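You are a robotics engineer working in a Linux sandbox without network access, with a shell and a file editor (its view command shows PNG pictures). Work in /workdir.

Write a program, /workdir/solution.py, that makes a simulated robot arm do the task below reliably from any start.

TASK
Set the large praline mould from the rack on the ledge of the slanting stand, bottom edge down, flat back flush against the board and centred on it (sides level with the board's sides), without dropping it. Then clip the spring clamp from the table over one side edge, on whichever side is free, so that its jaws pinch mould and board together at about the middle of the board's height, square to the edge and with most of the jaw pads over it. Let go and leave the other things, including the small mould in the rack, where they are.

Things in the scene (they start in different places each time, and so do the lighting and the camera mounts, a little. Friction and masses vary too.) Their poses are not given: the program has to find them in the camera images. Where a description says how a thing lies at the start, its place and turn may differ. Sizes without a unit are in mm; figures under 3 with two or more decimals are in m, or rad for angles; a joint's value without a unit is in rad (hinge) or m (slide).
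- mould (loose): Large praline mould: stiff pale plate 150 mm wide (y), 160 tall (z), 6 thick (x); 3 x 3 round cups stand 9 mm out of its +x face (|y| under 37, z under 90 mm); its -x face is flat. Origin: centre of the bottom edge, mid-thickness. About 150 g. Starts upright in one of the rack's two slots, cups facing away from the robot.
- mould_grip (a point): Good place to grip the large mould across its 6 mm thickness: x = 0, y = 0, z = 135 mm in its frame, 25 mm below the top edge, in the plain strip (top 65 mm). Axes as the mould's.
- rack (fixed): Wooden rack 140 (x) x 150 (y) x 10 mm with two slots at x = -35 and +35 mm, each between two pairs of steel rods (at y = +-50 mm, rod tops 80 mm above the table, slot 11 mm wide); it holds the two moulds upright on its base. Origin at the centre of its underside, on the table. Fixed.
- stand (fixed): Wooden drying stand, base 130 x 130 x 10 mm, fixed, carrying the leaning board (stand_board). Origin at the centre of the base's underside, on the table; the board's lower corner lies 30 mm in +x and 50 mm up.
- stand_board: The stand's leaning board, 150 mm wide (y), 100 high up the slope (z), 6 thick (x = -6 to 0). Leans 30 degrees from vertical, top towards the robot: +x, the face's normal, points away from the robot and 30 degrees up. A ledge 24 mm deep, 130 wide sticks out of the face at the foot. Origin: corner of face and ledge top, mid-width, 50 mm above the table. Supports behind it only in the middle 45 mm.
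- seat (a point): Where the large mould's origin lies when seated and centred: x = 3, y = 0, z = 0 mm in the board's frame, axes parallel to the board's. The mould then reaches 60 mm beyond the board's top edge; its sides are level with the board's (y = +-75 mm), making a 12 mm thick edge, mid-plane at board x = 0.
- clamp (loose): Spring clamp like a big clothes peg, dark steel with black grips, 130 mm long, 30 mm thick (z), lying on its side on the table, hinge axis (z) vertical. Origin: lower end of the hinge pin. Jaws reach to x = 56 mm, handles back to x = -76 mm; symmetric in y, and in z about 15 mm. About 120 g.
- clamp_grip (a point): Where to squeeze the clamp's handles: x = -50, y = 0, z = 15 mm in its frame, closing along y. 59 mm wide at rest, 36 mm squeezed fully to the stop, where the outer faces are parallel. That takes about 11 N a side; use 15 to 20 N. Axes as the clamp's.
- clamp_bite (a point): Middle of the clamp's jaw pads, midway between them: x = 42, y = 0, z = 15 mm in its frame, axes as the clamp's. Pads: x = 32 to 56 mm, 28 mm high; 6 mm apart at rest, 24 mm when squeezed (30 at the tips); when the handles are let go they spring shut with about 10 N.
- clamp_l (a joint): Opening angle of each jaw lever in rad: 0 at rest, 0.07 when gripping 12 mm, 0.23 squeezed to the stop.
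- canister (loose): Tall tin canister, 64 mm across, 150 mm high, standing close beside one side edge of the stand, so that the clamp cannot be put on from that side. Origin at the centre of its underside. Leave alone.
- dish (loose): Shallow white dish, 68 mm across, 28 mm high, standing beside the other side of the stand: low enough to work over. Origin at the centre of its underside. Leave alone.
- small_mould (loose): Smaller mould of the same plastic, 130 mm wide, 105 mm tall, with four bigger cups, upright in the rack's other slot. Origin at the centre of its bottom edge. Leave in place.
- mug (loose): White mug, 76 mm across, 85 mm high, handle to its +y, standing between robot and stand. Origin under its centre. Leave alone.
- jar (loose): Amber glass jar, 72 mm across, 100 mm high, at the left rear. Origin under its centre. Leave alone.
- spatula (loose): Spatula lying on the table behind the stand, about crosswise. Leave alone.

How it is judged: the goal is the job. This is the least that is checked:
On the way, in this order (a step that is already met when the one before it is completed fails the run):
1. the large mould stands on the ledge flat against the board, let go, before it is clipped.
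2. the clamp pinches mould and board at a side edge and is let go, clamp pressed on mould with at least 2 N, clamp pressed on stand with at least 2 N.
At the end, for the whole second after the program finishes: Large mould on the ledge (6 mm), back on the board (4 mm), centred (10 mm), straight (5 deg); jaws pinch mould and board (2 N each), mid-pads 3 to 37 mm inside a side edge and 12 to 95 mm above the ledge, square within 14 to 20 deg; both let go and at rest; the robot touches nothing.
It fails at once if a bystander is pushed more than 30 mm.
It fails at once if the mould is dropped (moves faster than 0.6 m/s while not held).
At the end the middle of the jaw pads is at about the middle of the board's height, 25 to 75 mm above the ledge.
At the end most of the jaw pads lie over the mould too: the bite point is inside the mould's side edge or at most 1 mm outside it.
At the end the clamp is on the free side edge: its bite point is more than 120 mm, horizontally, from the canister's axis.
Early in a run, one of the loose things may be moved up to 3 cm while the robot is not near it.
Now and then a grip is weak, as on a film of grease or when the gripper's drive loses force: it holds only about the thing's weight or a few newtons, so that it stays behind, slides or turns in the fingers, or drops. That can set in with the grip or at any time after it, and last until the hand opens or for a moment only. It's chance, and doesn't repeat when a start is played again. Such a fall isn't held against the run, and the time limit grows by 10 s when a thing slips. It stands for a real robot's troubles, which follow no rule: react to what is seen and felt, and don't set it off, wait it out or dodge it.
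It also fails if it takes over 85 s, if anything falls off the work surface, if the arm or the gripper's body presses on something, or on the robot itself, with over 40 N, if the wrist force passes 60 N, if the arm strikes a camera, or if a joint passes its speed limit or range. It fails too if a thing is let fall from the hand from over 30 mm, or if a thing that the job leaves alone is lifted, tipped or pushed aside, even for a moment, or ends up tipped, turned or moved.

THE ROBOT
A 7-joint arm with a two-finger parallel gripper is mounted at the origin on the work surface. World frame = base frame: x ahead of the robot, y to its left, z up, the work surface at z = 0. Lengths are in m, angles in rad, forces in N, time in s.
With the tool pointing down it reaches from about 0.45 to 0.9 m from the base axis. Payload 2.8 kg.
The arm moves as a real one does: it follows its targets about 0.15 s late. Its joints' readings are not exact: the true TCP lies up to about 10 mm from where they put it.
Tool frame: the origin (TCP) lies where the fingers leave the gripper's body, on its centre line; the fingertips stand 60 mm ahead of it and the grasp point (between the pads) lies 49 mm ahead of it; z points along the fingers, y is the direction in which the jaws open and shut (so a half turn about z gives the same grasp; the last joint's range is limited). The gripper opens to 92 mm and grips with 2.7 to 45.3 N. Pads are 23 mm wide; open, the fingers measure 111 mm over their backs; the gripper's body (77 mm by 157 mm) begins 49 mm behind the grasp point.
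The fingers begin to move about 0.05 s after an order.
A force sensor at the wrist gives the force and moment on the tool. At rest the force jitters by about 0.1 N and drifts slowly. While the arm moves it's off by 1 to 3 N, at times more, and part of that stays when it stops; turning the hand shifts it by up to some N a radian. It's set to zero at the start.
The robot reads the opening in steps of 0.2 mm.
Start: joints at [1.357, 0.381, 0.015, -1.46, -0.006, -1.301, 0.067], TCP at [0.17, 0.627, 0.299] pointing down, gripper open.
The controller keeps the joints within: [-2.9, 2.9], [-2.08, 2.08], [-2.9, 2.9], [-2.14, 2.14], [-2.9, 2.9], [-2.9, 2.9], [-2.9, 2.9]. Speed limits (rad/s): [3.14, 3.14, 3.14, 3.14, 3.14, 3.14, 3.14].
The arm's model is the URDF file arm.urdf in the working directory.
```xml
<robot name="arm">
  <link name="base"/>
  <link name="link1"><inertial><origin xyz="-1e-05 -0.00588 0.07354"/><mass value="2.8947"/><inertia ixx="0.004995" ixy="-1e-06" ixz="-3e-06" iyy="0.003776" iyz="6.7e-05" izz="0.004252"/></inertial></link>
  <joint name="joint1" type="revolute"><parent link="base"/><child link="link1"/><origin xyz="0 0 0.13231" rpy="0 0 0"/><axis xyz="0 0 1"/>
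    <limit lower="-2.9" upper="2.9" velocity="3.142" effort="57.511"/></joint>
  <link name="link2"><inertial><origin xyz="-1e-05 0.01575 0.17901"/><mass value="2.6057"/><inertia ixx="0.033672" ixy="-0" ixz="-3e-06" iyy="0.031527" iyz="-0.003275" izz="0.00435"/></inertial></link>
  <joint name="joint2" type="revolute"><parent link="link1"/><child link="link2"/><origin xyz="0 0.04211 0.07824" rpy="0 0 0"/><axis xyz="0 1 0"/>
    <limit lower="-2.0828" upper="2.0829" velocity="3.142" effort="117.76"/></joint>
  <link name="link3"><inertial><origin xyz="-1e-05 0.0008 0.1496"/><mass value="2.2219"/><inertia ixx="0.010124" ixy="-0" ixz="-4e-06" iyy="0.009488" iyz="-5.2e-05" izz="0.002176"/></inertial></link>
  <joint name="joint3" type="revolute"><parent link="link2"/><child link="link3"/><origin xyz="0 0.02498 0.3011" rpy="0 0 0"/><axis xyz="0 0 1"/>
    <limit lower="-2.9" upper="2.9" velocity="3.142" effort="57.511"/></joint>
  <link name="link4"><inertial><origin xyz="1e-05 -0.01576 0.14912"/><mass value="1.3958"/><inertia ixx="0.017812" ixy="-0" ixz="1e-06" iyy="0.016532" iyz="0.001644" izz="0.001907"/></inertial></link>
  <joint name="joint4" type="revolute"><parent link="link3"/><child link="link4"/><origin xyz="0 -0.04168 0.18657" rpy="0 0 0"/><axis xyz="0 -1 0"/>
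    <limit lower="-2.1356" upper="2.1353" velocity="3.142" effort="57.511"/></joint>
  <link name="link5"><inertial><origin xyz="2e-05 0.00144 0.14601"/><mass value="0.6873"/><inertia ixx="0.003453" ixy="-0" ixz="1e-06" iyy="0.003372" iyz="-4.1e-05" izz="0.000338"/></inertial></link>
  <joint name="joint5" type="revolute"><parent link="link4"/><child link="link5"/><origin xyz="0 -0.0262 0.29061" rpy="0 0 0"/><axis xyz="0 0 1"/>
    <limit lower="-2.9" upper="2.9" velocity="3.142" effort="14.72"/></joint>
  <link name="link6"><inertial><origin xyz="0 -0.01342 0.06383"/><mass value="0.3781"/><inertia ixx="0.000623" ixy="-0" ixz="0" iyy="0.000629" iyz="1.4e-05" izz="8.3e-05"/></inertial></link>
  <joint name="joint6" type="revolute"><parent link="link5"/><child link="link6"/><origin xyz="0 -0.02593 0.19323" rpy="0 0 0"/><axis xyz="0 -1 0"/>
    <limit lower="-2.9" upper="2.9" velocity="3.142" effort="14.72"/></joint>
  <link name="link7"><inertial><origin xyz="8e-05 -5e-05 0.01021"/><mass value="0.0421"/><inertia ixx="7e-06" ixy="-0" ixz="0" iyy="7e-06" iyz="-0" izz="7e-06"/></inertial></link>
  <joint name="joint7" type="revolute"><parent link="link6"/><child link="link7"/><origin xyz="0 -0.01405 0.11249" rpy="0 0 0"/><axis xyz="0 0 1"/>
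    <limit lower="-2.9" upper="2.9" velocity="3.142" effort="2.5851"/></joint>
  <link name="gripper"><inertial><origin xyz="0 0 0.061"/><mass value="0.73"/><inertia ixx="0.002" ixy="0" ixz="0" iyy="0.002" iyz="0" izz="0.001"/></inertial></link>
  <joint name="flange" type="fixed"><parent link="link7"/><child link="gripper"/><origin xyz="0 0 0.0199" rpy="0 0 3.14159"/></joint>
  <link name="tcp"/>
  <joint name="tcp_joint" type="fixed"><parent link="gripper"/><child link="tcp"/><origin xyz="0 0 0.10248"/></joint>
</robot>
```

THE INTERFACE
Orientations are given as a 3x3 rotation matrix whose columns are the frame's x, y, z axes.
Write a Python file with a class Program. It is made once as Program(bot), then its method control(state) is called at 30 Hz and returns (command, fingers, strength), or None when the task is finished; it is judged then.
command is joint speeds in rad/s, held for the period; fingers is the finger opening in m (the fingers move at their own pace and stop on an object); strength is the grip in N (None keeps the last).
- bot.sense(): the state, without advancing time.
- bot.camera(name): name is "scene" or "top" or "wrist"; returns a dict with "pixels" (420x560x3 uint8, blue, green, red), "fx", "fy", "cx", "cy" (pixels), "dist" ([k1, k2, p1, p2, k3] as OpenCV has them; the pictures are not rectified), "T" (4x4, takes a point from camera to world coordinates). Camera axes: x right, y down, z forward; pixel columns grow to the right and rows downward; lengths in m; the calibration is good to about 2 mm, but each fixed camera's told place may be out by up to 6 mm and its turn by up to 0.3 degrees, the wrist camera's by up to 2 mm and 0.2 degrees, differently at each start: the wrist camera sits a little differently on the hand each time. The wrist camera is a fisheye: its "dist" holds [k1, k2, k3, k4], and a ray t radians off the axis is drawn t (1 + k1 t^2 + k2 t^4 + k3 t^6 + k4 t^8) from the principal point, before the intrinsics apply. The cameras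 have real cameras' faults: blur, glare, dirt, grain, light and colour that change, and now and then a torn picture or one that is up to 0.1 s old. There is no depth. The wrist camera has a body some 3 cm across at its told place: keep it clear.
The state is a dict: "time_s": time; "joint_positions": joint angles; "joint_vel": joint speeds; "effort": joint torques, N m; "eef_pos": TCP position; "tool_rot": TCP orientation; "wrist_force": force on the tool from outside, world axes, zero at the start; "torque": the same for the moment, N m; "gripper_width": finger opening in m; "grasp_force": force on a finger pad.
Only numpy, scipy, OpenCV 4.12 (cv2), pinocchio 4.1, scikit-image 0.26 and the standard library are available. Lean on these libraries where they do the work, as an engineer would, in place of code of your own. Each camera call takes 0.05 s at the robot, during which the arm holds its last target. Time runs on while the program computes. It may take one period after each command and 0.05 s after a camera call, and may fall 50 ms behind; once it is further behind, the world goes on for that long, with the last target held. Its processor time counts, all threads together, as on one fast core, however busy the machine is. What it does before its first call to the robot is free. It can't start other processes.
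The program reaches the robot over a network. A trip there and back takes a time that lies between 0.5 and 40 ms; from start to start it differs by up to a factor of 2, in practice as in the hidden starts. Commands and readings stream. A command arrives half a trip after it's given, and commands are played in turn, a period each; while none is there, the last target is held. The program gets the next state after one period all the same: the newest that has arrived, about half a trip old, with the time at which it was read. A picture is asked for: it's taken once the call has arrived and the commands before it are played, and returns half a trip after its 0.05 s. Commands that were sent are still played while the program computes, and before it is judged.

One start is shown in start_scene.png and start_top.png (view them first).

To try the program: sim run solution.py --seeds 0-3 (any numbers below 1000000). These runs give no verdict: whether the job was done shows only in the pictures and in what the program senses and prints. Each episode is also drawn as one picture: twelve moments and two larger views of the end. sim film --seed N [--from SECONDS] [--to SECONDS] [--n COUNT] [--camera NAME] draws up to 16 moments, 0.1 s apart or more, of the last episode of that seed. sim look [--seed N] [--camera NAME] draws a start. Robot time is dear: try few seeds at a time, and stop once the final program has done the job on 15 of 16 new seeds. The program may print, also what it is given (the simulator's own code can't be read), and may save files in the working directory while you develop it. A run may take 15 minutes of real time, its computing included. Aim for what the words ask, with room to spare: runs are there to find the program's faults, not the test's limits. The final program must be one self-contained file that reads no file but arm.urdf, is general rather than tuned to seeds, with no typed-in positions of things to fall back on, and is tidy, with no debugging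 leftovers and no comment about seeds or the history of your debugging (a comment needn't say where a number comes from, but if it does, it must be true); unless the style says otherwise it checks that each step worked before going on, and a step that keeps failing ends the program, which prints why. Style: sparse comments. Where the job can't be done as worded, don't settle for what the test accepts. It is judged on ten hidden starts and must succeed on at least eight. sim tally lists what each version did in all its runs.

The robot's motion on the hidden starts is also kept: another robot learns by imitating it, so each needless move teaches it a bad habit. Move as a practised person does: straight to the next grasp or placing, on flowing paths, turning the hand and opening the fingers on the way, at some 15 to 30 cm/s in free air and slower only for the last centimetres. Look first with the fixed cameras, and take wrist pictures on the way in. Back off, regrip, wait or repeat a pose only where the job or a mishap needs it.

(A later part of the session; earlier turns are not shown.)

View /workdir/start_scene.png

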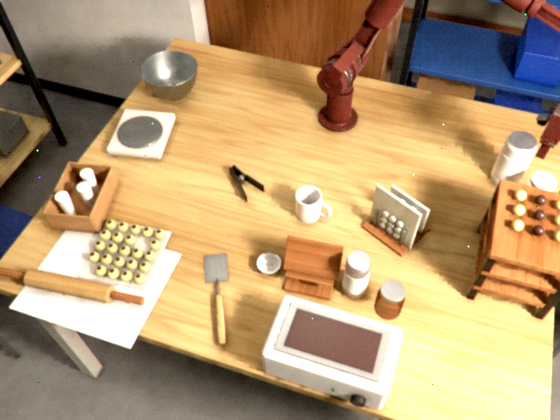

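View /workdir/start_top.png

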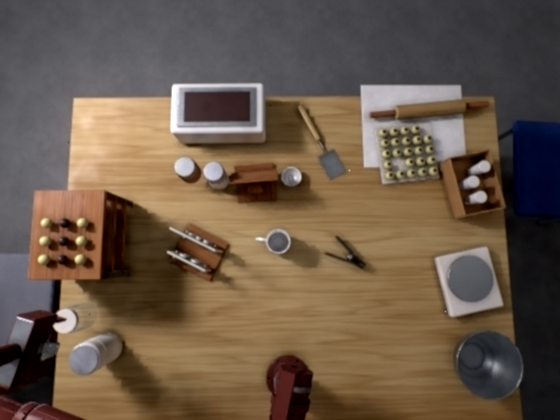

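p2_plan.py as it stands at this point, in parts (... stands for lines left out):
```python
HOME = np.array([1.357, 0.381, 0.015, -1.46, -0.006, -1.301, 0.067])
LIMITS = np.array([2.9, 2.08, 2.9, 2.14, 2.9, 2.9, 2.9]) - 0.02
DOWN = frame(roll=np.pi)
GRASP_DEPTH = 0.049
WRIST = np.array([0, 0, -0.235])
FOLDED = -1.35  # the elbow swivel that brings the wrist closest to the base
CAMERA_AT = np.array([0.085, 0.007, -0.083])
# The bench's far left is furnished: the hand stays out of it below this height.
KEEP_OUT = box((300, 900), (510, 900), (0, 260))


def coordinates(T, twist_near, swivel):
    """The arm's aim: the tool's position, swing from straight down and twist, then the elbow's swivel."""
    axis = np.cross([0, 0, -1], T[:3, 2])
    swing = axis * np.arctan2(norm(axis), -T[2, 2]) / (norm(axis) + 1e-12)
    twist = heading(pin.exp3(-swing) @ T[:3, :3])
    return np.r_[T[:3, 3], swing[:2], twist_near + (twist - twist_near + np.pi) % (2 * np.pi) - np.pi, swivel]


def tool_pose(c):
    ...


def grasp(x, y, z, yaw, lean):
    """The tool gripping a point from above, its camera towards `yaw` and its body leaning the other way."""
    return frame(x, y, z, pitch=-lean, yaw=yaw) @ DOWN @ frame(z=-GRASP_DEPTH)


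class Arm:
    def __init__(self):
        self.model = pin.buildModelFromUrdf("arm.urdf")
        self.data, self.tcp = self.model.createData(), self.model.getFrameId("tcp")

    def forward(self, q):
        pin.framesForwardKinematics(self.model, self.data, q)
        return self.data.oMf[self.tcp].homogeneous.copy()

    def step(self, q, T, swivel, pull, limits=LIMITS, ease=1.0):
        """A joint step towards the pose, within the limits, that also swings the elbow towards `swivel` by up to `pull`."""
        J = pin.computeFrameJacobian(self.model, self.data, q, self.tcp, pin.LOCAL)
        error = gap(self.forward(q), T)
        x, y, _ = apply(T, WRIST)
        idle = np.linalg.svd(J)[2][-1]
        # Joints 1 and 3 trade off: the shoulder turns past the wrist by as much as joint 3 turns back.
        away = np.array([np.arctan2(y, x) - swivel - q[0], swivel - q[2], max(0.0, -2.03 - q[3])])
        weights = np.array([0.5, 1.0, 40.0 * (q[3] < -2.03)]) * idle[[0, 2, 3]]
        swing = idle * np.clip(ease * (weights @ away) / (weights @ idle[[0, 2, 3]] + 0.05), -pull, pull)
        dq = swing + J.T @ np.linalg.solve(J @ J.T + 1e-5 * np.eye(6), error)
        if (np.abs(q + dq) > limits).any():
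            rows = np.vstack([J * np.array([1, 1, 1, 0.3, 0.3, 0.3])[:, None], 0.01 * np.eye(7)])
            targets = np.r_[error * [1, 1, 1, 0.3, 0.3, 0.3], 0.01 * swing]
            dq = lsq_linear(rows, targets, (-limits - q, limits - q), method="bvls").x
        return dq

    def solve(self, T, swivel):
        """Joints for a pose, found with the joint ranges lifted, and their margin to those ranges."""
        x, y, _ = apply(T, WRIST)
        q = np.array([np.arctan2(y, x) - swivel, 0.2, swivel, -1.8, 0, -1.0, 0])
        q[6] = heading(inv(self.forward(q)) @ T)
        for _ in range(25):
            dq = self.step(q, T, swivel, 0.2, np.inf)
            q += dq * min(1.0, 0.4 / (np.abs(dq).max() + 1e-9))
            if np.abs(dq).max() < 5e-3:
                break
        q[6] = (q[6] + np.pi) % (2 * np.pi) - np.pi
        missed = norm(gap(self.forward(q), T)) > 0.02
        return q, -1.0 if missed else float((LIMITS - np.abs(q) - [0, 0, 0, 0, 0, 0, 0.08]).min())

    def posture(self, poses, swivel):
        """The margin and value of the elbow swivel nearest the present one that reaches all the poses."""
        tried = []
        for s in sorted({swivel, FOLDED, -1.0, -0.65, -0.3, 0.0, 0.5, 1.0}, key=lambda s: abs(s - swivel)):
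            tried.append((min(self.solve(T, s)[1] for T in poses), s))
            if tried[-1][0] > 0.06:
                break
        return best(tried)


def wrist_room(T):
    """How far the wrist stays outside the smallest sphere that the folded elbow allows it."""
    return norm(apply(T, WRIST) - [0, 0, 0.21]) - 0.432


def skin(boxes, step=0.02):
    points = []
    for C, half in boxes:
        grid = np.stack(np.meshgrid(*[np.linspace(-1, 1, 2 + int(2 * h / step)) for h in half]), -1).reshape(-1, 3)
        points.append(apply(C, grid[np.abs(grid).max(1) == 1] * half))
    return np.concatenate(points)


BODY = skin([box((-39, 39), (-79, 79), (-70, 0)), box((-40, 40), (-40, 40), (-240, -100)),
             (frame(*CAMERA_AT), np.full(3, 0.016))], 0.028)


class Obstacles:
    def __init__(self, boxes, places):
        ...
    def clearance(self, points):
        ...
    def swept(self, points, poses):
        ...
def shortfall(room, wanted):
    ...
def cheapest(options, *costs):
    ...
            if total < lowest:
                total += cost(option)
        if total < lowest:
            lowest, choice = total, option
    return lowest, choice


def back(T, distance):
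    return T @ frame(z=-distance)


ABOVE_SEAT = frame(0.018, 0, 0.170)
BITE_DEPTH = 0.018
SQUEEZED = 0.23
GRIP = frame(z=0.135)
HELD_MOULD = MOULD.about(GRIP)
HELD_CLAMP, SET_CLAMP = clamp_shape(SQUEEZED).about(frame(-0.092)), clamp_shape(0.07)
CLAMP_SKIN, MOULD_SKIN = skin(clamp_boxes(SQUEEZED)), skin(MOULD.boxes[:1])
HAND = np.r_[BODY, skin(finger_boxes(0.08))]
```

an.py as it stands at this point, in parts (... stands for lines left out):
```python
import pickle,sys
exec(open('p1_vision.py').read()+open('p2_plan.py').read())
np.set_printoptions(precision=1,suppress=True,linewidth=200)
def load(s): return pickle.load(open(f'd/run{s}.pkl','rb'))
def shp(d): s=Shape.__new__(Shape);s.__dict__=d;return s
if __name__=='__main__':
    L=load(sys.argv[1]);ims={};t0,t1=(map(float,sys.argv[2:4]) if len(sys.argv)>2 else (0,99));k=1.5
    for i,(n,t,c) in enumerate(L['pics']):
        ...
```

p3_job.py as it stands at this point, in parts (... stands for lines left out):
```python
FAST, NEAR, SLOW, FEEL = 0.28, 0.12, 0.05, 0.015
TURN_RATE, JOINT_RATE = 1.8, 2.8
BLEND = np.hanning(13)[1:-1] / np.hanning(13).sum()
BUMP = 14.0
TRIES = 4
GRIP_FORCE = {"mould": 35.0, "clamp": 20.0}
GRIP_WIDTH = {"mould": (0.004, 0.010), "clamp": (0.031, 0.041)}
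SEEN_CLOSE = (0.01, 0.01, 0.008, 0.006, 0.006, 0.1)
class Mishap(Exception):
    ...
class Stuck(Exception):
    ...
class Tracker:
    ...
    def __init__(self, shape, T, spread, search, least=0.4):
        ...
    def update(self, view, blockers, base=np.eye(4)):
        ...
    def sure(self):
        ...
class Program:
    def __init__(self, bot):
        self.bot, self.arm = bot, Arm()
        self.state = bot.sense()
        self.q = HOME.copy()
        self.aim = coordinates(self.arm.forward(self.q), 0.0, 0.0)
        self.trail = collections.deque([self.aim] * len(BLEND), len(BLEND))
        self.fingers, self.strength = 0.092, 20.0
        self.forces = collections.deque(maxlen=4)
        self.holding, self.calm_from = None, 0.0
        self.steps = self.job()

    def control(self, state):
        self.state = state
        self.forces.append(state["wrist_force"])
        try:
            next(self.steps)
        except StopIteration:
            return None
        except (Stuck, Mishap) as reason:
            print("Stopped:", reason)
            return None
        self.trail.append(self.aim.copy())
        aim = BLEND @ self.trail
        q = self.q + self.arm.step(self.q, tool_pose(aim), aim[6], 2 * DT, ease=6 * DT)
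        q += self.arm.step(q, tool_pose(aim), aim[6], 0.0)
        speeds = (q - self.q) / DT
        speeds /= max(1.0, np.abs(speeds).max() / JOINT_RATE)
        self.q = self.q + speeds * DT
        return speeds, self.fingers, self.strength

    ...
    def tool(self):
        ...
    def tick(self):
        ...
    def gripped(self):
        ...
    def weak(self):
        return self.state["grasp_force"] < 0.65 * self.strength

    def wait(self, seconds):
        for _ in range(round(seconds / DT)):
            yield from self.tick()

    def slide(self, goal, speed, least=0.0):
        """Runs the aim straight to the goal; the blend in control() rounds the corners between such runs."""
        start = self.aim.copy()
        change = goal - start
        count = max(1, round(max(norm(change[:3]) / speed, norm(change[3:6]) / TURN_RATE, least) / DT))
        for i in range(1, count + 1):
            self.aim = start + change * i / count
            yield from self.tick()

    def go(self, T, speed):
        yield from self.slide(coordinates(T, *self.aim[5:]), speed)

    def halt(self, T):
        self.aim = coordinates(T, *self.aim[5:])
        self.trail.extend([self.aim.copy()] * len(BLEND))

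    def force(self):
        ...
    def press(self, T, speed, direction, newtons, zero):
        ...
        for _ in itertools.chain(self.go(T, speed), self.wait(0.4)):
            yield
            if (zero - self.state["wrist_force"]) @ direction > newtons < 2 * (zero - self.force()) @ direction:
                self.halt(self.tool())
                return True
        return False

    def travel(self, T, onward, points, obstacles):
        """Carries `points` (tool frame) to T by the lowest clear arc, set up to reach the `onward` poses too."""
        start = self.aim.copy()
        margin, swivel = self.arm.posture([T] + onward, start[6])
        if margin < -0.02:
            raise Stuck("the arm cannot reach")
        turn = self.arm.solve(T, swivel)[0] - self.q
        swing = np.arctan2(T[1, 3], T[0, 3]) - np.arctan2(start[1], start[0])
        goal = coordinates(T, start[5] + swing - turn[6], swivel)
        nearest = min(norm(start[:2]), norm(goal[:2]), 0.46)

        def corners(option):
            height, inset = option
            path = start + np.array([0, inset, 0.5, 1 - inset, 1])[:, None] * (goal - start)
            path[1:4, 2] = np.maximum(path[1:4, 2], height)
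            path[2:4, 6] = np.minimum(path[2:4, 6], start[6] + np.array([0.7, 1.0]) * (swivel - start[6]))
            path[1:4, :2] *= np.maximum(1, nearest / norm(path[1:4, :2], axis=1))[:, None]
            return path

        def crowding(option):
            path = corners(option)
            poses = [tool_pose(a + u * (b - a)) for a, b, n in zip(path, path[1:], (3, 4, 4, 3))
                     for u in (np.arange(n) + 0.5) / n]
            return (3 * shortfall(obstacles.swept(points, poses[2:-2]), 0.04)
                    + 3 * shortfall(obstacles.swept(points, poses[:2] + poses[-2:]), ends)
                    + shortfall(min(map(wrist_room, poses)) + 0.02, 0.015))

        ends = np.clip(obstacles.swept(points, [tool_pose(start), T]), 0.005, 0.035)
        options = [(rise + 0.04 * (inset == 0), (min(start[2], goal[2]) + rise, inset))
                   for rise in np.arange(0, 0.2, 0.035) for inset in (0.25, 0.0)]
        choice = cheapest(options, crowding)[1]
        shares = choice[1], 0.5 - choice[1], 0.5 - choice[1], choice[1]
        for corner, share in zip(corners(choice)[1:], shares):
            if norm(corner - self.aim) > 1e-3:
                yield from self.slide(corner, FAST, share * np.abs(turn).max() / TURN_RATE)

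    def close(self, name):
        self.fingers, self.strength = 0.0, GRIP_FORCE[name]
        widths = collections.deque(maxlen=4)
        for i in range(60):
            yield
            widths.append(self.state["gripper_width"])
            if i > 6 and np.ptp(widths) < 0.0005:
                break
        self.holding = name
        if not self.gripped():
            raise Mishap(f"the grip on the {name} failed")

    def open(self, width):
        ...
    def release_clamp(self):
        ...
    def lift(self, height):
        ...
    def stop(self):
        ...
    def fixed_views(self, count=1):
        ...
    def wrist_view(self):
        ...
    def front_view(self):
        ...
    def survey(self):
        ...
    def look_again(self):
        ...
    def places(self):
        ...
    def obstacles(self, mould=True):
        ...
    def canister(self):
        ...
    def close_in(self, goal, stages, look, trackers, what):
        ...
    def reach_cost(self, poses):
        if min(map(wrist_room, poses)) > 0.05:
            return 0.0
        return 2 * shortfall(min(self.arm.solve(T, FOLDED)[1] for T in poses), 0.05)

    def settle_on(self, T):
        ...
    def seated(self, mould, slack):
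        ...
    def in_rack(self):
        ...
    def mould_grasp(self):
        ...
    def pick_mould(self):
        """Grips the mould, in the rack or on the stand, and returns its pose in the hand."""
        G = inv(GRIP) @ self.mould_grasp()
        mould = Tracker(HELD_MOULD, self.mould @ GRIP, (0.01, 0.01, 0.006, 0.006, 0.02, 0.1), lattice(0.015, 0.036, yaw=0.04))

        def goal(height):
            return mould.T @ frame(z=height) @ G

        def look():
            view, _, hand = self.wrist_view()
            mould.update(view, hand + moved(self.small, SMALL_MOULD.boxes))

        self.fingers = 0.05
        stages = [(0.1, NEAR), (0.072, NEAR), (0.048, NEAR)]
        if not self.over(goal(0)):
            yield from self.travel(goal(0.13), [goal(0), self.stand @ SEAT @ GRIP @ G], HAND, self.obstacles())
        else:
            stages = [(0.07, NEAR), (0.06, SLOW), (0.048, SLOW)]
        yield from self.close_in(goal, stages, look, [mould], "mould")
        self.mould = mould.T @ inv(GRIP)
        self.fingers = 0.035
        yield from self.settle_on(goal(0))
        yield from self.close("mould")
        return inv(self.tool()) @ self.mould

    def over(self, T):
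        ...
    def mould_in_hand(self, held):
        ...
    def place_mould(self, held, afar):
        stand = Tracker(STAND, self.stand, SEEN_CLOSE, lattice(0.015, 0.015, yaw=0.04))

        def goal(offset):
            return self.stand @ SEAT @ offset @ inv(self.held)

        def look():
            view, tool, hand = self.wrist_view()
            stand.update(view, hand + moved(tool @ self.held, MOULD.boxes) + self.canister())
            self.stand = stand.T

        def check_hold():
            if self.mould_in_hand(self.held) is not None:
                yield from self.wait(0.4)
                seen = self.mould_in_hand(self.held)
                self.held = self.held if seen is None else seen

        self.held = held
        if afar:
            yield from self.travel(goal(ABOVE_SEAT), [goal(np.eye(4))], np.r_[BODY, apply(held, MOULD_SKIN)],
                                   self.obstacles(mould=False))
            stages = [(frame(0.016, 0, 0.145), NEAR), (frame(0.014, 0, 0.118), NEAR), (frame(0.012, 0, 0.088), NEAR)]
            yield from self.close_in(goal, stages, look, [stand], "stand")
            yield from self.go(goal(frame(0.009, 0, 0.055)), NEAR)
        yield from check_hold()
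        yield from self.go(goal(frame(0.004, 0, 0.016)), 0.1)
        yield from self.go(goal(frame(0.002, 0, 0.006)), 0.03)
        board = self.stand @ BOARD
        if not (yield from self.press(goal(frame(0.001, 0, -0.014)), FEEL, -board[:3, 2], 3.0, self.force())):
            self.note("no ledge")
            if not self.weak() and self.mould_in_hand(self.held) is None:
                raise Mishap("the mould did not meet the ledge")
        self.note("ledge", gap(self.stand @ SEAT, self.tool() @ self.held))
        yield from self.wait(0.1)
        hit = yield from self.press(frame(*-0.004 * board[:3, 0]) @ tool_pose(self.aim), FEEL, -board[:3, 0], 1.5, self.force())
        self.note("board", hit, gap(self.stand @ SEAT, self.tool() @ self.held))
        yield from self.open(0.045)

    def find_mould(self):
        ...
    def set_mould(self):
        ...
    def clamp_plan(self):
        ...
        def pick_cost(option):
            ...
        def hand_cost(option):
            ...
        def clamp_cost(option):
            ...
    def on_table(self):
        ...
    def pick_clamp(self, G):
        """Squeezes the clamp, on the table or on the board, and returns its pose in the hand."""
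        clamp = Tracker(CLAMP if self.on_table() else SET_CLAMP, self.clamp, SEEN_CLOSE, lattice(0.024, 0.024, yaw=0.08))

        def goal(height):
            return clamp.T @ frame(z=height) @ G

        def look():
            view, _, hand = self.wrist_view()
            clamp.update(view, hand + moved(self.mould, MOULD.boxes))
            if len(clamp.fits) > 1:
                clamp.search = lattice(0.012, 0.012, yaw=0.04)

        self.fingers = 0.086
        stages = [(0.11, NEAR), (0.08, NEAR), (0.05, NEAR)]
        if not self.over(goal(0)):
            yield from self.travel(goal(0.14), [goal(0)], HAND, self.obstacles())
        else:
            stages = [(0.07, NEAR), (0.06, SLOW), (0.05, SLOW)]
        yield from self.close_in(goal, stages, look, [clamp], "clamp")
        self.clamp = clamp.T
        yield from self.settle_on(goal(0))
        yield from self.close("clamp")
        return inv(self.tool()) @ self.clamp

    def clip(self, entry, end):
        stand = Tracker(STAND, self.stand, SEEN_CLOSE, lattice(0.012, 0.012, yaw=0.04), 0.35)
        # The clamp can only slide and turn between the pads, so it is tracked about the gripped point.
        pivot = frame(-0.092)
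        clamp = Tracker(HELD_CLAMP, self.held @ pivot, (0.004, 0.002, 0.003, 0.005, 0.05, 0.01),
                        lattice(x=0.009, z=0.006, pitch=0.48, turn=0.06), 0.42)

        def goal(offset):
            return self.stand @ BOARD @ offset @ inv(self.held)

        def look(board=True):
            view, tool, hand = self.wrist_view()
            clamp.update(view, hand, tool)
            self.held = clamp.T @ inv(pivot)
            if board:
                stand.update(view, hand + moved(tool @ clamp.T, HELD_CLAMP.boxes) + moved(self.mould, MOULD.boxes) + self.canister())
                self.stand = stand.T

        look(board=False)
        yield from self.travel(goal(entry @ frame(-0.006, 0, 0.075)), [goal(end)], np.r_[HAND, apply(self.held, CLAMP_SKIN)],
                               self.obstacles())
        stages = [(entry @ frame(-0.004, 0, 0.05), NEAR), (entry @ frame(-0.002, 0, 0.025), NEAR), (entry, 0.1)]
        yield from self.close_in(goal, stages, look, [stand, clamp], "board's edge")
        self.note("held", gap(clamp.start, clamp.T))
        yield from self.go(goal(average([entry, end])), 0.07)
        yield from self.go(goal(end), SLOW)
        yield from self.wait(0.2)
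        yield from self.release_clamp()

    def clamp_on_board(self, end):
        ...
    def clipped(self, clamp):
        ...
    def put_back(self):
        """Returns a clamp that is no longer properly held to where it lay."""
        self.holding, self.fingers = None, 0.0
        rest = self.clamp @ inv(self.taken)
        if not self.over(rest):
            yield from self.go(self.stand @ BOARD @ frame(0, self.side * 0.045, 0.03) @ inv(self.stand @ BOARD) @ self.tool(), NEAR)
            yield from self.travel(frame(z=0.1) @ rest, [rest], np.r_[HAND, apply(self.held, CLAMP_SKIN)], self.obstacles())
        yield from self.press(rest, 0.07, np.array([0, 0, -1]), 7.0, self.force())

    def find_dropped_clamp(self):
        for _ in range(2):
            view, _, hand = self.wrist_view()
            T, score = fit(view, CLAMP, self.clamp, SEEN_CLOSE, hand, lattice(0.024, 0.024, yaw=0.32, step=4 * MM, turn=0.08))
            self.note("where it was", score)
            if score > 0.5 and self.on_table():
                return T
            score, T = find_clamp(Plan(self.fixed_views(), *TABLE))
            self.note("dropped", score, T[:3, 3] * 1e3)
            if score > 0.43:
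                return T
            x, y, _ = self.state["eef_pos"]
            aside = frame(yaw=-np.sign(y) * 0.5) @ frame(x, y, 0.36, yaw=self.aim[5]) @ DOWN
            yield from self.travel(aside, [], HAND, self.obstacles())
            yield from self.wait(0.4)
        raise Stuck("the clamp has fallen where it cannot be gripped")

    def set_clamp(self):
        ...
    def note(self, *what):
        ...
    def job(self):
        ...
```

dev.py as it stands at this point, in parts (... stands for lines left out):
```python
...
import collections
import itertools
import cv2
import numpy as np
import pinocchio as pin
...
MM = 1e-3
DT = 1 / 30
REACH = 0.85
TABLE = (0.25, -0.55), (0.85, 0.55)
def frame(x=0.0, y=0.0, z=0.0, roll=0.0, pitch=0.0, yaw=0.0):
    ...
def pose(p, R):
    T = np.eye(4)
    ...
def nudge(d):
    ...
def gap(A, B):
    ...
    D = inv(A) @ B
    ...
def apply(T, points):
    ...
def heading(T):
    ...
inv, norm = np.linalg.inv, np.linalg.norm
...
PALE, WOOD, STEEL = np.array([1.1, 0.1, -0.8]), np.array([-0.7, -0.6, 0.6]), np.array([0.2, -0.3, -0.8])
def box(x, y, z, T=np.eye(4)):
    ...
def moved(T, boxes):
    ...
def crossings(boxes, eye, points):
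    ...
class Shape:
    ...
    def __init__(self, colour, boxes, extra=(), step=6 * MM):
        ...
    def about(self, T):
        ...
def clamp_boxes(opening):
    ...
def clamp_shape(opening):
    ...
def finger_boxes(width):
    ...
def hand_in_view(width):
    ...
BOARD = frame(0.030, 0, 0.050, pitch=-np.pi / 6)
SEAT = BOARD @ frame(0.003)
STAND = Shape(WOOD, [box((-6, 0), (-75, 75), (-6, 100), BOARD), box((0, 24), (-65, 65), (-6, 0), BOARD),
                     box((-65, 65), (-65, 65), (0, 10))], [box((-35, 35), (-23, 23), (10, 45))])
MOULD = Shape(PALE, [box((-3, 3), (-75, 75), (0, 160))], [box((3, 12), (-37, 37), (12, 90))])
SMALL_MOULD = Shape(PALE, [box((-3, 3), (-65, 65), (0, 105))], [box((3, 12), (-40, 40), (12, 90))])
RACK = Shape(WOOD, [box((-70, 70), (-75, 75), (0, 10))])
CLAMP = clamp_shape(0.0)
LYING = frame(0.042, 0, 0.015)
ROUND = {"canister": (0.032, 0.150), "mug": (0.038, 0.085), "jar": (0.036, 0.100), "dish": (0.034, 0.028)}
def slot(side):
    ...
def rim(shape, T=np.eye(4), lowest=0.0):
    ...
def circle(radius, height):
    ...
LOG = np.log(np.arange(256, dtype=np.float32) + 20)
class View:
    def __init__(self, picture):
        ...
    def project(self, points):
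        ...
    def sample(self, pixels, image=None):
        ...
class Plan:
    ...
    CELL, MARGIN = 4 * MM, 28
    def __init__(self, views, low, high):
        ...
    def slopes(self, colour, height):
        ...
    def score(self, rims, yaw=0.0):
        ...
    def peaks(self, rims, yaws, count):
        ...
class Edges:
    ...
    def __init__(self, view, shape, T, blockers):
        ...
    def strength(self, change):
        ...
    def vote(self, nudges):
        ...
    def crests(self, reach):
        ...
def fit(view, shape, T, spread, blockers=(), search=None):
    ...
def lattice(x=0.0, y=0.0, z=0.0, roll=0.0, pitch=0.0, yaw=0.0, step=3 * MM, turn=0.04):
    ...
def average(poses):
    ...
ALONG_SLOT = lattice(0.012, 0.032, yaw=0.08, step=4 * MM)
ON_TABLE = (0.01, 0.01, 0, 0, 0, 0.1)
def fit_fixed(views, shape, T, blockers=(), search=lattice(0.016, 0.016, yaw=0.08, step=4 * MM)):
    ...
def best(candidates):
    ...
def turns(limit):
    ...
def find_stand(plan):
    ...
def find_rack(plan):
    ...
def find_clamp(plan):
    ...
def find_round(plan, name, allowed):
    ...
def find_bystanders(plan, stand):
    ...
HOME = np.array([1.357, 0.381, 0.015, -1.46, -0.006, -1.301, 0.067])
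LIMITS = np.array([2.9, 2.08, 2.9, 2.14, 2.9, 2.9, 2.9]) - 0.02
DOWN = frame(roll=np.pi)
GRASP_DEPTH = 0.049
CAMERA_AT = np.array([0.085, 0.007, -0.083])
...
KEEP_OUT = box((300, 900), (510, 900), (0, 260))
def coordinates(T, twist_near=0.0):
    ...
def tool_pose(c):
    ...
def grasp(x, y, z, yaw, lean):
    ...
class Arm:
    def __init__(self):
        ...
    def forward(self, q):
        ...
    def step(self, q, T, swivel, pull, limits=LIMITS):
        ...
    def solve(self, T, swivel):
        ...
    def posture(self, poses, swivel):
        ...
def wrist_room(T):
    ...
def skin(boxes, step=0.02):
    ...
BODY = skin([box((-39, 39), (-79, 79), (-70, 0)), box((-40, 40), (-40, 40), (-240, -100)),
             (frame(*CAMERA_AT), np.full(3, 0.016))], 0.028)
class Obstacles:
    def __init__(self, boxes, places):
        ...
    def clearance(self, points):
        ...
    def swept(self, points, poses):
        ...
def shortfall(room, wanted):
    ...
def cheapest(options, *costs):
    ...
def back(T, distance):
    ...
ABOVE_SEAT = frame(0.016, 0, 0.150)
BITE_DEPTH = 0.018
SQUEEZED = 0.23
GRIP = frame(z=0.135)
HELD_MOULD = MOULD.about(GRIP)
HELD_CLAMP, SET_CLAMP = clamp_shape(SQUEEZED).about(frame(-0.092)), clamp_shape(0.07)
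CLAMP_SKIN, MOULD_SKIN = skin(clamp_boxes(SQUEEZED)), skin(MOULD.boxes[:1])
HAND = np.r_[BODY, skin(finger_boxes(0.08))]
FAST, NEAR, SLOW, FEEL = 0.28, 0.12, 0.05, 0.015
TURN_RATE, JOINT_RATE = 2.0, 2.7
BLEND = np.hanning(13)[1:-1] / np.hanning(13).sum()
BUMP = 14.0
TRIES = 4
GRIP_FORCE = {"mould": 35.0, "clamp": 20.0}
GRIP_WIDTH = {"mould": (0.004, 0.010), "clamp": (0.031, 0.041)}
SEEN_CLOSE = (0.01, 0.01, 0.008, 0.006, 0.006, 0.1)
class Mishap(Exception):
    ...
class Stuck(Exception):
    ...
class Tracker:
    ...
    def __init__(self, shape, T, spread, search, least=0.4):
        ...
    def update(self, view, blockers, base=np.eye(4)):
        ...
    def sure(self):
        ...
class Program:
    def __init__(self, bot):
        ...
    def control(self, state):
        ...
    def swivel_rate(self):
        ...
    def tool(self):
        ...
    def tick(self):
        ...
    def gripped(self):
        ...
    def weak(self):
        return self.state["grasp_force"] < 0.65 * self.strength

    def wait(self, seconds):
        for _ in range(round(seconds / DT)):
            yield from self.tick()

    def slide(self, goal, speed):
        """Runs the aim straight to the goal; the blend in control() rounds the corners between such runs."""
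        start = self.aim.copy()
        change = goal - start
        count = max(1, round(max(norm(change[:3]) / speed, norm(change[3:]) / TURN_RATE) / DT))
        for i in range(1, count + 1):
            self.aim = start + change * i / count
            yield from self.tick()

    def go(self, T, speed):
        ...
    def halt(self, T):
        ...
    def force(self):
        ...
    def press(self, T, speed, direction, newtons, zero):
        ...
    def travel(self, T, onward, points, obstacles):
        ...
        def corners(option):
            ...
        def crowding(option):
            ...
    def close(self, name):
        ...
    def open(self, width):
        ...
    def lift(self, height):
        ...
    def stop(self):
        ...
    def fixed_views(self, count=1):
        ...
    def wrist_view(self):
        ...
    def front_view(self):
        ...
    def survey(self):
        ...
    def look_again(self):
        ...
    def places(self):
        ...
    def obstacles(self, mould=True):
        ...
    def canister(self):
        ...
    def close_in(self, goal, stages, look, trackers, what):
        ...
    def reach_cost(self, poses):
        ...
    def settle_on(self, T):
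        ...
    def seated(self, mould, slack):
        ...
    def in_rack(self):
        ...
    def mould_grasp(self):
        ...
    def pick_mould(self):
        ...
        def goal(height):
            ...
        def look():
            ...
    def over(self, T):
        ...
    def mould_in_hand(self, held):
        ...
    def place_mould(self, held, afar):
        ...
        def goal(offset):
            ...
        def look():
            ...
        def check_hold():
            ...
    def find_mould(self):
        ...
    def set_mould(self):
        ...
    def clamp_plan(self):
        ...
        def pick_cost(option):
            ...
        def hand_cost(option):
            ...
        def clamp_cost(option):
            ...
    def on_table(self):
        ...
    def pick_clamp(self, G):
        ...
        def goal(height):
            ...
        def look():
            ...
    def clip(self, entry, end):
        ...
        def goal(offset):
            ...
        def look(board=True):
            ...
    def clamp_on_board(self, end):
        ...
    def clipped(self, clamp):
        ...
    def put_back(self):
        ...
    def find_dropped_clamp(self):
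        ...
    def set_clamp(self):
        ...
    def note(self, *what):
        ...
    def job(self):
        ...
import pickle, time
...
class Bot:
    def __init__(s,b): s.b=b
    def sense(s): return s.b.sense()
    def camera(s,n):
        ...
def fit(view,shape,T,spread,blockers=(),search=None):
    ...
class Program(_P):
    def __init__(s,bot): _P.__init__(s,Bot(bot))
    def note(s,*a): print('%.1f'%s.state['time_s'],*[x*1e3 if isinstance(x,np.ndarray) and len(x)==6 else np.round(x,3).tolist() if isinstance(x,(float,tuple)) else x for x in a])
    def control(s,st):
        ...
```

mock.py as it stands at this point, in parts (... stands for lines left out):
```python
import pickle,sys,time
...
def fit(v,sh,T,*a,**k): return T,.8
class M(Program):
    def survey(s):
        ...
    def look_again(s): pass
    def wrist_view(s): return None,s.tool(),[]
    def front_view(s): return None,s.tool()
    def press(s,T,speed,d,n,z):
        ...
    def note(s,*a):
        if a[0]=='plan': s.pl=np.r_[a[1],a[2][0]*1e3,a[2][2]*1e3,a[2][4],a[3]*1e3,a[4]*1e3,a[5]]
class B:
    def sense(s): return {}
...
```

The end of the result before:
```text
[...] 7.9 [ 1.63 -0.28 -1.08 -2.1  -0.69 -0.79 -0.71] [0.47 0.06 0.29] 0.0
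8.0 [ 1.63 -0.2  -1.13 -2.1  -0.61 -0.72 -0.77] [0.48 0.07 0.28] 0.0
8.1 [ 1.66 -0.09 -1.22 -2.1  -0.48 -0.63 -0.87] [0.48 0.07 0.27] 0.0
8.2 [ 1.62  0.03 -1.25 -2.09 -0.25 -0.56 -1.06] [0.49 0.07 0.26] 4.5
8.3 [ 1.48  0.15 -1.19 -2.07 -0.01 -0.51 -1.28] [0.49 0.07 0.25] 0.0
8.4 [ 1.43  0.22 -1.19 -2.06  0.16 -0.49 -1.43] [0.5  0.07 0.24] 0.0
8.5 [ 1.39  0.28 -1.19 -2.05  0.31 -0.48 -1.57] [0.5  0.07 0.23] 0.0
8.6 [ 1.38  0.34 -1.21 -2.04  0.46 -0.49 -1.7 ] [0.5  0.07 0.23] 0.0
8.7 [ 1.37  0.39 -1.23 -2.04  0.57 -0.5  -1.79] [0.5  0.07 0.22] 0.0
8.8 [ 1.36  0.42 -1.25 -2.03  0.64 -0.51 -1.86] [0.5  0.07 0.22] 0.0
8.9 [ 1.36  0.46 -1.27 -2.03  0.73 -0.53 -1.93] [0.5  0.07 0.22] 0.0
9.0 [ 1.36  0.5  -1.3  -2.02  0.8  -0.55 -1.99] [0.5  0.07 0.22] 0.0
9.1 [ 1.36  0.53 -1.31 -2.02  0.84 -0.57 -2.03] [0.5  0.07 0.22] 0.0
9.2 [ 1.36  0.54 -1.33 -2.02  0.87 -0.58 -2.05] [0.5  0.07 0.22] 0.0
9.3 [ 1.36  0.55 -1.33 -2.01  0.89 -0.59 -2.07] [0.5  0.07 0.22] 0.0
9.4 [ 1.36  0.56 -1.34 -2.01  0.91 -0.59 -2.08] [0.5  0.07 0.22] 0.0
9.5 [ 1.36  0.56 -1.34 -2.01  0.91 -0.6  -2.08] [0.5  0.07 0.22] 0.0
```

```bash
cd /workdir; export OMP_NUM_THREADS=1 OPENBLAS_NUM_THREADS=1
cp p2_plan.py p2.bak
for cfg in "0.5 0.5 0.1 20" "0.5 1.0 0.15 20" "0.2 1.0 0.15 20" "0.5 0.5 0.3 0"; do set -- $cfg
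python3 - $@ <<'E'
import sys
w1,w2,d,b4=sys.argv[1:]
s=open('p2.bak').read()
a=s.index("        away = ");b=s.index("        dq = swing +")
s=s[:a]+f'''        away = np.array([np.arctan2(y, x) - swivel, 0, swivel, max(q[3], -2.03)]) - q[:4]
        weights = np.array([{w1}, {w2}, 1.0, {b4}.0 * (q[3] < -2.03)]) * idle[:4]
        swing = idle * np.clip(ease * (weights @ away) / (weights @ idle[:4] + {d}), -pull, pull)
'''+s[b:]
open('p2_plan.py','w').write(s)
E
echo $cfg; python3 mock.py 2 3 9 11 16 19 29 32 34 35 38 41 10 | grep -v Done | cut -c1-100; done
```

```text
0.5 0.5 0.1 20
 2 t 20.4 err 24.9@17.4 vmax 2.8 acc 96 q4 -2.12 q7 2.76 q6 -0.54 hand 4@15.6 held 22@16.0 cpu 253 [
 3 t 18.9 err 1.7@15.3 vmax 2.8 acc 92 q4 -2.05 q7 2.65 q6 -0.47 hand 24@5.2 held 47@17.5 cpu 73 
 9 t 18.9 err 1.5@6.7 vmax 2.8 acc 44 q4 -2.06 q7 2.72 q6 -0.52 hand 13@17.0 held 47@17.6 cpu 69 [  
11 t 15.6 err 0.0@4.8 vmax 2.7 acc 29 q4 -2.06 q7 2.70 q6 -0.47 hand 23@3.1 held 46@4.4 cpu 44 
16 t 19.2 err 1.4@6.4 vmax 2.8 acc 33 q4 -2.05 q7 2.63 q6 -0.50 hand 5@17.6 held 48@17.9 cpu 512 [  
19 t 17.1 err 0.7@8.9 vmax 2.8 acc 25 q4 -2.09 q7 2.60 q6 -0.60 hand 16@3.2 held 45@5.2 cpu 476 [  0
29 t 16.3 err 1.5@9.2 vmax 2.8 acc 28 q4 -2.05 q7 2.71 q6 -0.49 hand 24@3.6 held 47@15.0 cpu 25 
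32 t 19.4 err 0.0@5.8 vmax 2.5 acc 41 q4 -2.05 q7 2.66 q6 -0.50 hand 23@4.1 held 38@4.9 cpu 29 
34 t 18.4 err 0.0@4.9 vmax 2.6 acc 39 q4 -2.08 q7 2.72 q6 -0.52 hand 24@3.3 held 44@5.1 cpu 23 
35 t 15.6 err 8.7@8.4 vmax 2.8 acc 84 q4 -2.07 q7 2.77 q6 -0.44 hand 18@14.6 held 43@12.6 cpu 25 
38 t 20.6 err 0.0@7.8 vmax 2.0 acc 11 q4 -2.04 q7 2.74 q6 -0.54 hand 8@5.2 held 27@15.2 cpu 22 
41 t 15.8 err 3.1@8.8 vmax 2.8 acc 28 q4 -2.07 q7 2.72 q6 -0.49 hand 24@3.5 held 47@14.4 cpu 66 
10 t 16.8 err 0.0@8.7 vmax 1.4 acc 7 q4 -2.10 q7 2.35 q6 -0.41 hand 16@3.2 held 27@4.0 cpu 21 
0.5 1.0 0.15 20
 2 t 20.4 err 108.2@19.2 vmax 2.8 acc 168 q4 -2.12 q7 2.75 q6 -0.42 hand 4@15.7 held 21@16.0 cpu 216
 3 t 18.9 err 4.7@6.6 vmax 2.8 acc 93 q4 -2.06 q7 2.64 q6 -0.46 hand 24@5.2 held 47@17.5 cpu 71 
 9 t 18.9 err 7.3@6.7 vmax 2.8 acc 51 q4 -2.06 q7 2.70 q6 -0.50 hand 13@17.0 held 47@17.6 cpu 66 [  
11 t 15.5 err 3.0@9.4 vmax 2.8 acc 38 q4 -2.07 q7 2.70 q6 -0.45 hand 23@3.1 held 46@4.4 cpu 40 
16 t 19.2 err 7.3@6.4 vmax 2.8 acc 39 q4 -2.06 q7 2.71 q6 -0.49 hand 5@17.6 held 49@17.8 cpu 514 [  
19 t 17.1 err 4.9@8.9 vmax 2.8 acc 32 q4 -2.10 q7 2.69 q6 -0.61 hand 16@3.2 held 44@5.2 cpu 474 [  0
29 t 16.3 err 5.3@9.2 vmax 2.8 acc 36 q4 -2.05 q7 2.71 q6 -0.48 hand 24@3.6 held 47@15.0 cpu 26 
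32 t 19.5 err 2.3@5.8 vmax 2.8 acc 43 q4 -2.05 q7 2.74 q6 -0.49 hand 23@4.1 held 38@4.9 cpu 30 
34 t 18.4 err 2.4@4.9 vmax 2.8 acc 41 q4 -2.09 q7 2.72 q6 -0.49 hand 24@3.3 held 43@5.1 cpu 25 
35 t 15.6 err 2.4@8.3 vmax 2.8 acc 66 q4 -2.07 q7 2.77 q6 -0.44 hand 18@14.6 held 42@12.5 cpu 24 
38 t 20.7 err 0.0@6.7 vmax 2.3 acc 13 q4 -2.05 q7 2.77 q6 -0.52 hand 8@5.2 held 27@15.2 cpu 22 
41 t 15.8 err 9.2@8.9 vmax 2.8 acc 38 q4 -2.08 q7 2.71 q6 -0.47 hand 24@3.5 held 47@14.4 cpu 61 
10 t 16.8 err 0.0@8.7 vmax 1.4 acc 7 q4 -2.10 q7 2.33 q6 -0.41 hand 16@3.2 held 27@4.0 cpu 20 
0.2 1.0 0.15 20
 2 t 20.4 err 108.2@19.3 vmax 2.8 acc 168 q4 -2.12 q7 2.74 q6 -0.42 hand 4@15.8 held 22@16.1 cpu 219
 3 t 18.8 err 7.4@14.4 vmax 2.8 acc 107 q4 -2.06 q7 2.74 q6 -0.45 hand 24@5.2 held 47@17.5 cpu 73 
 9 t 18.9 err 10.2@6.7 vmax 2.8 acc 47 q4 -2.07 q7 2.70 q6 -0.50 hand 13@17.0 held 47@17.6 cpu 69 [ 
11 t 15.5 err 9.1@9.4 vmax 2.8 acc 46 q4 -2.07 q7 2.70 q6 -0.45 hand 23@3.1 held 46@4.4 cpu 43 
16 t 19.2 err 8.7@6.4 vmax 2.8 acc 49 q4 -2.06 q7 2.69 q6 -0.48 hand 5@17.6 held 49@17.8 cpu 513 [  
19 t 17.8 err 92.8@16.6 vmax 2.8 acc 168 q4 -2.12 q7 2.77 q6 -0.40 hand 16@3.2 held 44@5.2 cpu 457 [
29 t 16.3 err 7.1@9.2 vmax 2.8 acc 35 q4 -2.06 q7 2.70 q6 -0.47 hand 24@3.6 held 47@15.0 cpu 26 
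32 t 19.5 err 4.0@5.9 vmax 2.8 acc 46 q4 -2.05 q7 2.74 q6 -0.49 hand 23@4.1 held 38@4.9 cpu 29 
34 t 18.3 err 4.4@4.9 vmax 2.8 acc 49 q4 -2.09 q7 2.72 q6 -0.49 hand 24@3.3 held 43@5.1 cpu 24 
35 t 15.7 err 4.7@8.3 vmax 2.8 acc 90 q4 -2.08 q7 2.69 q6 -0.44 hand 18@14.7 held 41@12.6 cpu 26 
38 t 20.7 err 0.0@7.8 vmax 2.4 acc 21 q4 -2.05 q7 2.80 q6 -0.52 hand 8@5.2 held 27@15.2 cpu 22 
41 t 15.7 err 13.9@8.8 vmax 2.8 acc 39 q4 -2.08 q7 2.71 q6 -0.47 hand 24@3.5 held 47@14.4 cpu 63 
10 t 16.9 err 0.0@8.8 vmax 1.4 acc 7 q4 -2.10 q7 2.32 q6 -0.41 hand 16@3.2 held 27@4.0 cpu 20 
0.5 0.5 0.3 0
 2 t 20.3 err 108.2@19.4 vmax 2.8 acc 168 q4 -2.12 q7 2.76 q6 -0.42 hand 4@15.6 held 23@16.0 cpu 239
 3 t 18.9 err 1.5@15.3 vmax 2.8 acc 33 q4 -2.05 q7 2.65 q6 -0.46 hand 24@5.2 held 47@17.5 cpu 68 
 9 t 18.9 err 0.0@6.7 vmax 2.7 acc 19 q4 -2.06 q7 2.72 q6 -0.51 hand 13@17.0 held 47@17.6 cpu 72 [  
11 t 15.6 err 0.0@9.5 vmax 2.7 acc 17 q4 -2.07 q7 2.69 q6 -0.45 hand 23@3.1 held 46@4.4 cpu 42 
16 t 19.2 err 0.0@6.4 vmax 2.7 acc 18 q4 -2.05 q7 2.63 q6 -0.49 hand 5@17.6 held 48@17.9 cpu 509 [  
19 t 17.1 err 3.5@8.9 vmax 2.8 acc 26 q4 -2.10 q7 2.64 q6 -0.61 hand 16@3.2 held 46@5.2 cpu 436 [  0
29 t 16.3 err 0.3@9.2 vmax 2.8 acc 20 q4 -2.05 q7 2.71 q6 -0.49 hand 24@3.6 held 47@15.0 cpu 26 
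32 t 19.4 err 0.0@5.8 vmax 2.0 acc 21 q4 -2.04 q7 2.66 q6 -0.50 hand 23@4.1 held 38@4.9 cpu 30 
34 t 18.3 err 0.0@4.9 vmax 2.0 acc 21 q4 -2.09 q7 2.72 q6 -0.48 hand 24@3.3 held 45@5.1 cpu 24 
35 t 15.6 err 1.4@8.3 vmax 2.8 acc 50 q4 -2.07 q7 2.78 q6 -0.44 hand 18@14.6 held 42@12.5 cpu 27 
38 t 20.6 err 0.0@7.9 vmax 1.9 acc 9 q4 -2.04 q7 2.70 q6 -0.54 hand 8@5.2 held 27@15.2 cpu 22 
41 t 15.8 err 5.6@8.9 vmax 2.8 acc 33 q4 -2.07 q7 2.72 q6 -0.46 hand 24@3.5 held 47@14.4 cpu 65 
10 t 16.9 err 0.0@8.6 vmax 1.4 acc 7 q4 -2.11 q7 2.35 q6 -0.41 hand 16@3.2 held 27@4.0 cpu 20
```

```bash
cd /workdir; export OMP_NUM_THREADS=1 OPENBLAS_NUM_THREADS=1
python3 - <<'E'
s=open('p2_plan.py').read()
a=s.index('class Arm:');b=s.index('def wrist_room')
s=s[:a]+'''class Arm:
    def __init__(self):
        self.model = pin.buildModelFromUrdf("arm.urdf")
        self.data, self.tcp = self.model.createData(), self.model.getFrameId("tcp")

    def forward(self, q):
        pin.framesForwardKinematics(self.model, self.data, q)
        return self.data.oMf[self.tcp].homogeneous.copy()

    def linearise(self, q, T):
        """The Jacobian and the error to the pose, turns weighted as 0.3 m a radian."""
        J = pin.computeFrameJacobian(self.model, self.data, q, self.tcp, pin.LOCAL)
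        off = pin.updateFramePlacement(self.model, self.data, self.tcp).actInv(pin.SE3(T))
        J[3:] *= 0.3
        return J, np.concatenate([off.translation, 0.3 * pin.log3(off.rotation)])

    def follow(self, q, T, posture):
        """Joints for a nearby pose, within their ranges and drawn towards `posture`."""
        wish = np.clip(0.5 * (posture - q), -0.07, 0.07)
        for _ in range(2):
            J, error = self.linearise(q, T)
            q = q + lsq_linear(np.vstack([J, 1e-3 * np.eye(7)]), np.r_[error, 1e-3 * wish],
                               (-LIMITS - q - 1e-9, LIMITS - q + 1e-9), method="bvls").x
            wish = np.zeros(7)
        return q

    def thread(self, start, aims, spans, swivel):
        """Joints through the aims with the least motion, given each leg's time, from a guess of the elbow's swivel.
        Returns them with their cost and their margin to the joint ranges."""
        poses, n = [tool_pose(aim) for aim in aims], len(aims)
        bearing = np.array([np.arctan2(*apply(T, WRIST)[1::-1]) for T in poses])
        s = swivel + (start[2] - swivel) * np.clip(1 - np.arange(1, n + 1) / (0.6 * n), 0, 1)
        Q = np.tile([0, 0.15, 0, -1.9, 0, -0.9, 0.0], (n, 1))
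        Q[:, 0], Q[:, 2], Q[:, 6] = bearing - s, s, bearing - aims[:, 5]
        legs = (np.eye(n) - np.eye(n, k=-1)) / np.sqrt(spans)[:, None]
        smooth, soft = np.kron(legs.T @ legs, np.eye(7)), LIMITS - [0, 0, 0, 0.06, 0, 0, 0.1]
        upright = np.array([0, 0.5, 0.15, 0, 0.15, 0, 0]) / n
        for stiffness in (30, 300, 3e3, 3e4, 3e4, 3e4, 3e4, 3e4, 3e4, 3e4):
            beyond = Q - np.clip(Q, -soft, soft)
            weight = 0.01 * stiffness * (beyond != 0)
            H = smooth + np.diag((weight + upright + 0.3).ravel())
            g = -(legs.T @ legs @ (Q - start) + weight * beyond + upright * Q)
            worst = 0.0
            for k, T in enumerate(poses):
                J, error = self.linearise(Q[k], T)
                H[7 * k:7 * k + 7, 7 * k:7 * k + 7] += stiffness * J.T @ J
                g[k] += stiffness * error @ J
                worst = max(worst, error @ error)
            step = np.linalg.solve(H, g.ravel()).reshape(n, 7)
            Q += step * min(1.0, 0.6 / np.abs(step).max())
            if stiffness > 1e4 and np.abs(step).max() < 0.03:
                break
        margin = (LIMITS - np.abs(Q)).min() - 4 * max(0.0, np.sqrt(worst) - 0.003)
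        return ((legs @ (Q - start)) ** 2).sum() + 30 * shortfall(margin, 0.04), margin, Q

    def margin(self, poses):
        """The most that the joints can stay within their ranges at poses near the base, the tool's twist apart."""
        aims = np.array([coordinates(T, np.arctan2(T[1, 3], T[0, 3])) for T in poses])
        Q = self.thread(np.array([1.0, 0.3, FOLDED, -2, 0, -0.7, 0]), aims, np.full(len(poses), 50.0), FOLDED, False)[2]
        return LIMITS[3] + Q[:, 3].min()


'''+s[b:]
s=s.replace("def thread(self, start, aims, spans, swivel):","def thread(self, start, aims, spans, swivel, limits=LIMITS):").replace("np.eye(7)), LIMITS - [0","np.eye(7)), limits - [0").replace("margin = (LIMITS - np.abs(Q))","margin = (limits - np.abs(Q))")
s=s.replace('''        Q = self.thread(np.array([1.0, 0.3, FOLDED, -2, 0, -0.7, 0]), aims, np.full(len(poses), 50.0), FOLDED, False)[2]
        return LIMITS[3] + Q[:, 3].min()
''','''        start = np.array([1.0, 0.3, FOLDED, -2, 0, -0.7, 0])
        return self.thread(start, aims, np.full(len(poses), 50.0), FOLDED, np.r_[LIMITS[:6], 9])[1]
''')
s=s.replace('''def coordinates(T, twist_near, swivel):
    """The arm's aim: the tool's position, swing from straight down and twist, then the elbow's swivel."""''','''def coordinates(T, twist_near):
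    """A tool pose as an aim: position, swing from straight down, and twist about the tool."""''').replace(" - np.pi, swivel]"," - np.pi]")
open('p2_plan.py','w').write(s)

s=open('p3_job.py').read()
s=s.replace("self.aim = coordinates(self.arm.forward(self.q), 0.0, 0.0)","self.aim = np.r_[coordinates(self.arm.forward(self.q), 0.0), self.q]  # the tool's aim, then the arm's posture\n        self.guide = self.aim[None]")
a=s.index("        q = self.q + self.arm.step");b=s.index("        speeds /=")
s=s[:a]+"        speeds = (self.arm.follow(self.q, tool_pose(aim), aim[6:]) - self.q) / DT\n"+s[b:]
s=s.replace('''        yield from self.slide(coordinates(T, *self.aim[5:]), speed)
''','''        """A short straight move, in the posture planned for that stretch."""
        nearness = (((self.guide[:, :3] - T[:3, 3]) ** 2).sum(1) + 1e-4) ** -2
        yield from self.slide(np.r_[coordinates(T, self.aim[5]), nearness @ self.guide[:, 6:] / nearness.sum()], speed)
''').replace("self.aim = coordinates(T, *self.aim[5:])","self.aim = np.r_[coordinates(T, self.aim[5]), self.q]")
s=s.replace("def slide(self, goal, speed, least=0.0):","def slide(self, goal, speed):").replace("norm(change[3:6]) / TURN_RATE, least)","norm(change[3:6]) / TURN_RATE, np.abs(change[6:]).max() / TURN_RATE)")
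a=s.index("    def travel(");b=s.index("    def close(self")
s=s[:a]+'''    def arc(self, goal, points, obstacles):
        """The corners of the lowest clear arc that carries `points` (tool frame) to the goal."""
        start = self.aim[:6]
        nearest = min(norm(start[:2]), norm(goal[:2]), 0.46)
        ends = np.clip(obstacles.swept(points, [tool_pose(start), tool_pose(goal)]), 0.005, 0.035)

        def corners(option):
            height, inset = option
            path = start + np.array([0, inset, 0.5, 1 - inset, 1])[:, None] * (goal - start)
            path[1:4, 2] = np.maximum(path[1:4, 2], height)
            path[1:4, :2] *= np.maximum(1, nearest / norm(path[1:4, :2], axis=1))[:, None]
            return path

        def crowding(option):
            poses = [tool_pose(aim) for aim in divide(corners(option), 3)[:-1]]
            return (3 * shortfall(obstacles.swept(points, poses[2:-2]), 0.04)
                    + 3 * shortfall(obstacles.swept(points, poses[:2] + poses[-2:]), ends)
                    + shortfall(min(map(wrist_room, poses)) + 0.02, 0.015))

        options = [(rise + 0.04 * (inset < 0.1), (min(start[2], goal[2]) + rise, inset))
                   for rise in np.arange(0, 0.2, 0.04) for inset in (0.25, 0.02)]
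        return corners(cheapest(options, crowding)[1])

    def travel(self, way, points, obstacles):
        """Travels to the first pose of `way`, in a posture that suits the rest of it too."""
        bearing = np.arctan2(way[0][1, 3], way[0][0, 3])
        twist = coordinates(way[0], bearing)[5]
        twists = [twist] + [twist - 2 * np.pi * np.sign(twist - bearing)] * int(abs(twist - bearing) > 2.6)
        plans = []
        for twist in twists:
            onward = np.array([coordinates(T, twist) for T in way])
            arc = self.arc(onward[0], points, obstacles)
            aims = np.vstack([divide(arc, 2), divide(onward, 3)])
            legs = np.diff(np.vstack([arc[0], aims]), axis=0)
            speeds = np.where(np.arange(len(aims)) < 8, FAST, NEAR)
            spans = np.maximum(norm(legs[:, :3], axis=1) / speeds, np.abs(legs[:, 5]) / TURN_RATE) + 0.02
            tight = min(wrist_room(tool_pose(aim)) for aim in aims) < 0.06
            for swivel in (FOLDED * 0.7 if tight else self.q[2], FOLDED, 0.0, 0.8):
                plans.append((*self.arm.thread(self.aim[6:], aims, spans, swivel), aims))
                if plans[-1][1] > 0.025:
                    break
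        _, margin, postures, aims = min(plans, key=lambda plan: plan[0])
        self.note("travel", len(plans), margin)
        if margin < -0.03:
            raise Stuck("the arm cannot reach")
        path = np.hstack([aims, postures])
        self.guide = path[7:]
        for aim in path[:8]:
            yield from self.slide(aim, FAST)

'''+s[b:]
s=s.replace("min(self.arm.solve(T, FOLDED)[1] for T in poses), 0.05)","self.arm.margin(poses), 0.045)")
s=s.replace("self.travel(goal(0.13), [goal(0), self.stand @ SEAT @ GRIP @ G], HAND","self.travel([goal(0.13), goal(0)], HAND")
s=s.replace("self.travel(goal(ABOVE_SEAT), [goal(np.eye(4))], ","self.travel([goal(ABOVE_SEAT), goal(frame(0.01, 0, 0.08)), goal(np.eye(4))], ")
s=s.replace("self.travel(goal(0.14), [goal(0)], ","self.travel([goal(0.14), goal(0)], ")
s=s.replace("self.travel(goal(entry @ frame(-0.006, 0, 0.075)), [goal(end)], ","self.travel([goal(entry @ frame(-0.006, 0, 0.075)), goal(entry), goal(end)], ")
s=s.replace("self.travel(frame(z=0.1) @ rest, [rest], ","self.travel([frame(z=0.1) @ rest, rest], ").replace("self.travel(aside, [], ","self.travel([aside, aside], ")
s=s.replace('''        count = max(1, round(max(norm(change[:3]) / speed, norm(change[3:6]) / TURN_RATE, np.abs(change[6:]).max() / TURN_RATE) / DT))
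''','''        count = max(1, round(max(norm(change[:3]) / speed, np.abs(change[3:]).max() / TURN_RATE) / DT))
''')
open('p3_job.py','w').write(s)
s=open('p2_plan.py').read()
s=s.replace('''def back(T''','''def divide(path, parts):
    """The path with each leg cut into parts, without its first point."""
    return np.array([a + (b - a) * (i + 1) / parts for a, b in zip(path, path[1:]) for i in range(parts)])


def back(T''')
open('p2_plan.py','w').write(s)
E
sed -i "s/        if a\[0\]=='plan'/        if a[0]=='travel' and (a[1]>2 or a[2]<.03): print(a)\n&/" mock.py
python3 mock.py | grep -v Done
```

```text
('travel', 4, np.float64(-3.311151592644858))
Stopped: the arm cannot reach
Traceback (most recent call last):
  File "/workdir/mock.py", line 37, in <module>
    print('%2d t %.1f err %.1f@%.1f vmax %.1f acc %.0f q4 %.2f q7 %.2f q6 %.2f hand %d@%.1f held %d@%.1f cpu %d'%(i,t,max(err)*1e3,np.argmax(err)*DT,abs(V).max(),abs(np.diff(V,axis=0)).max()/DT,Q[:,3].min(),abs(Q[:,6]).max(),Q[:,5].max(),clr[:,0].min()*1e3,clr[clr[:,0].argmin(),2],clr[:,1].min()*1e3,clr[clr[:,1].argmin(),2],max(dts)*1e3),p.pl if np.ndim(p.pl) and p.pl[0]>.3 else '')
                                                                                                                      ~~~^^^^^
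ValueError: max() iterable argument is empty
```

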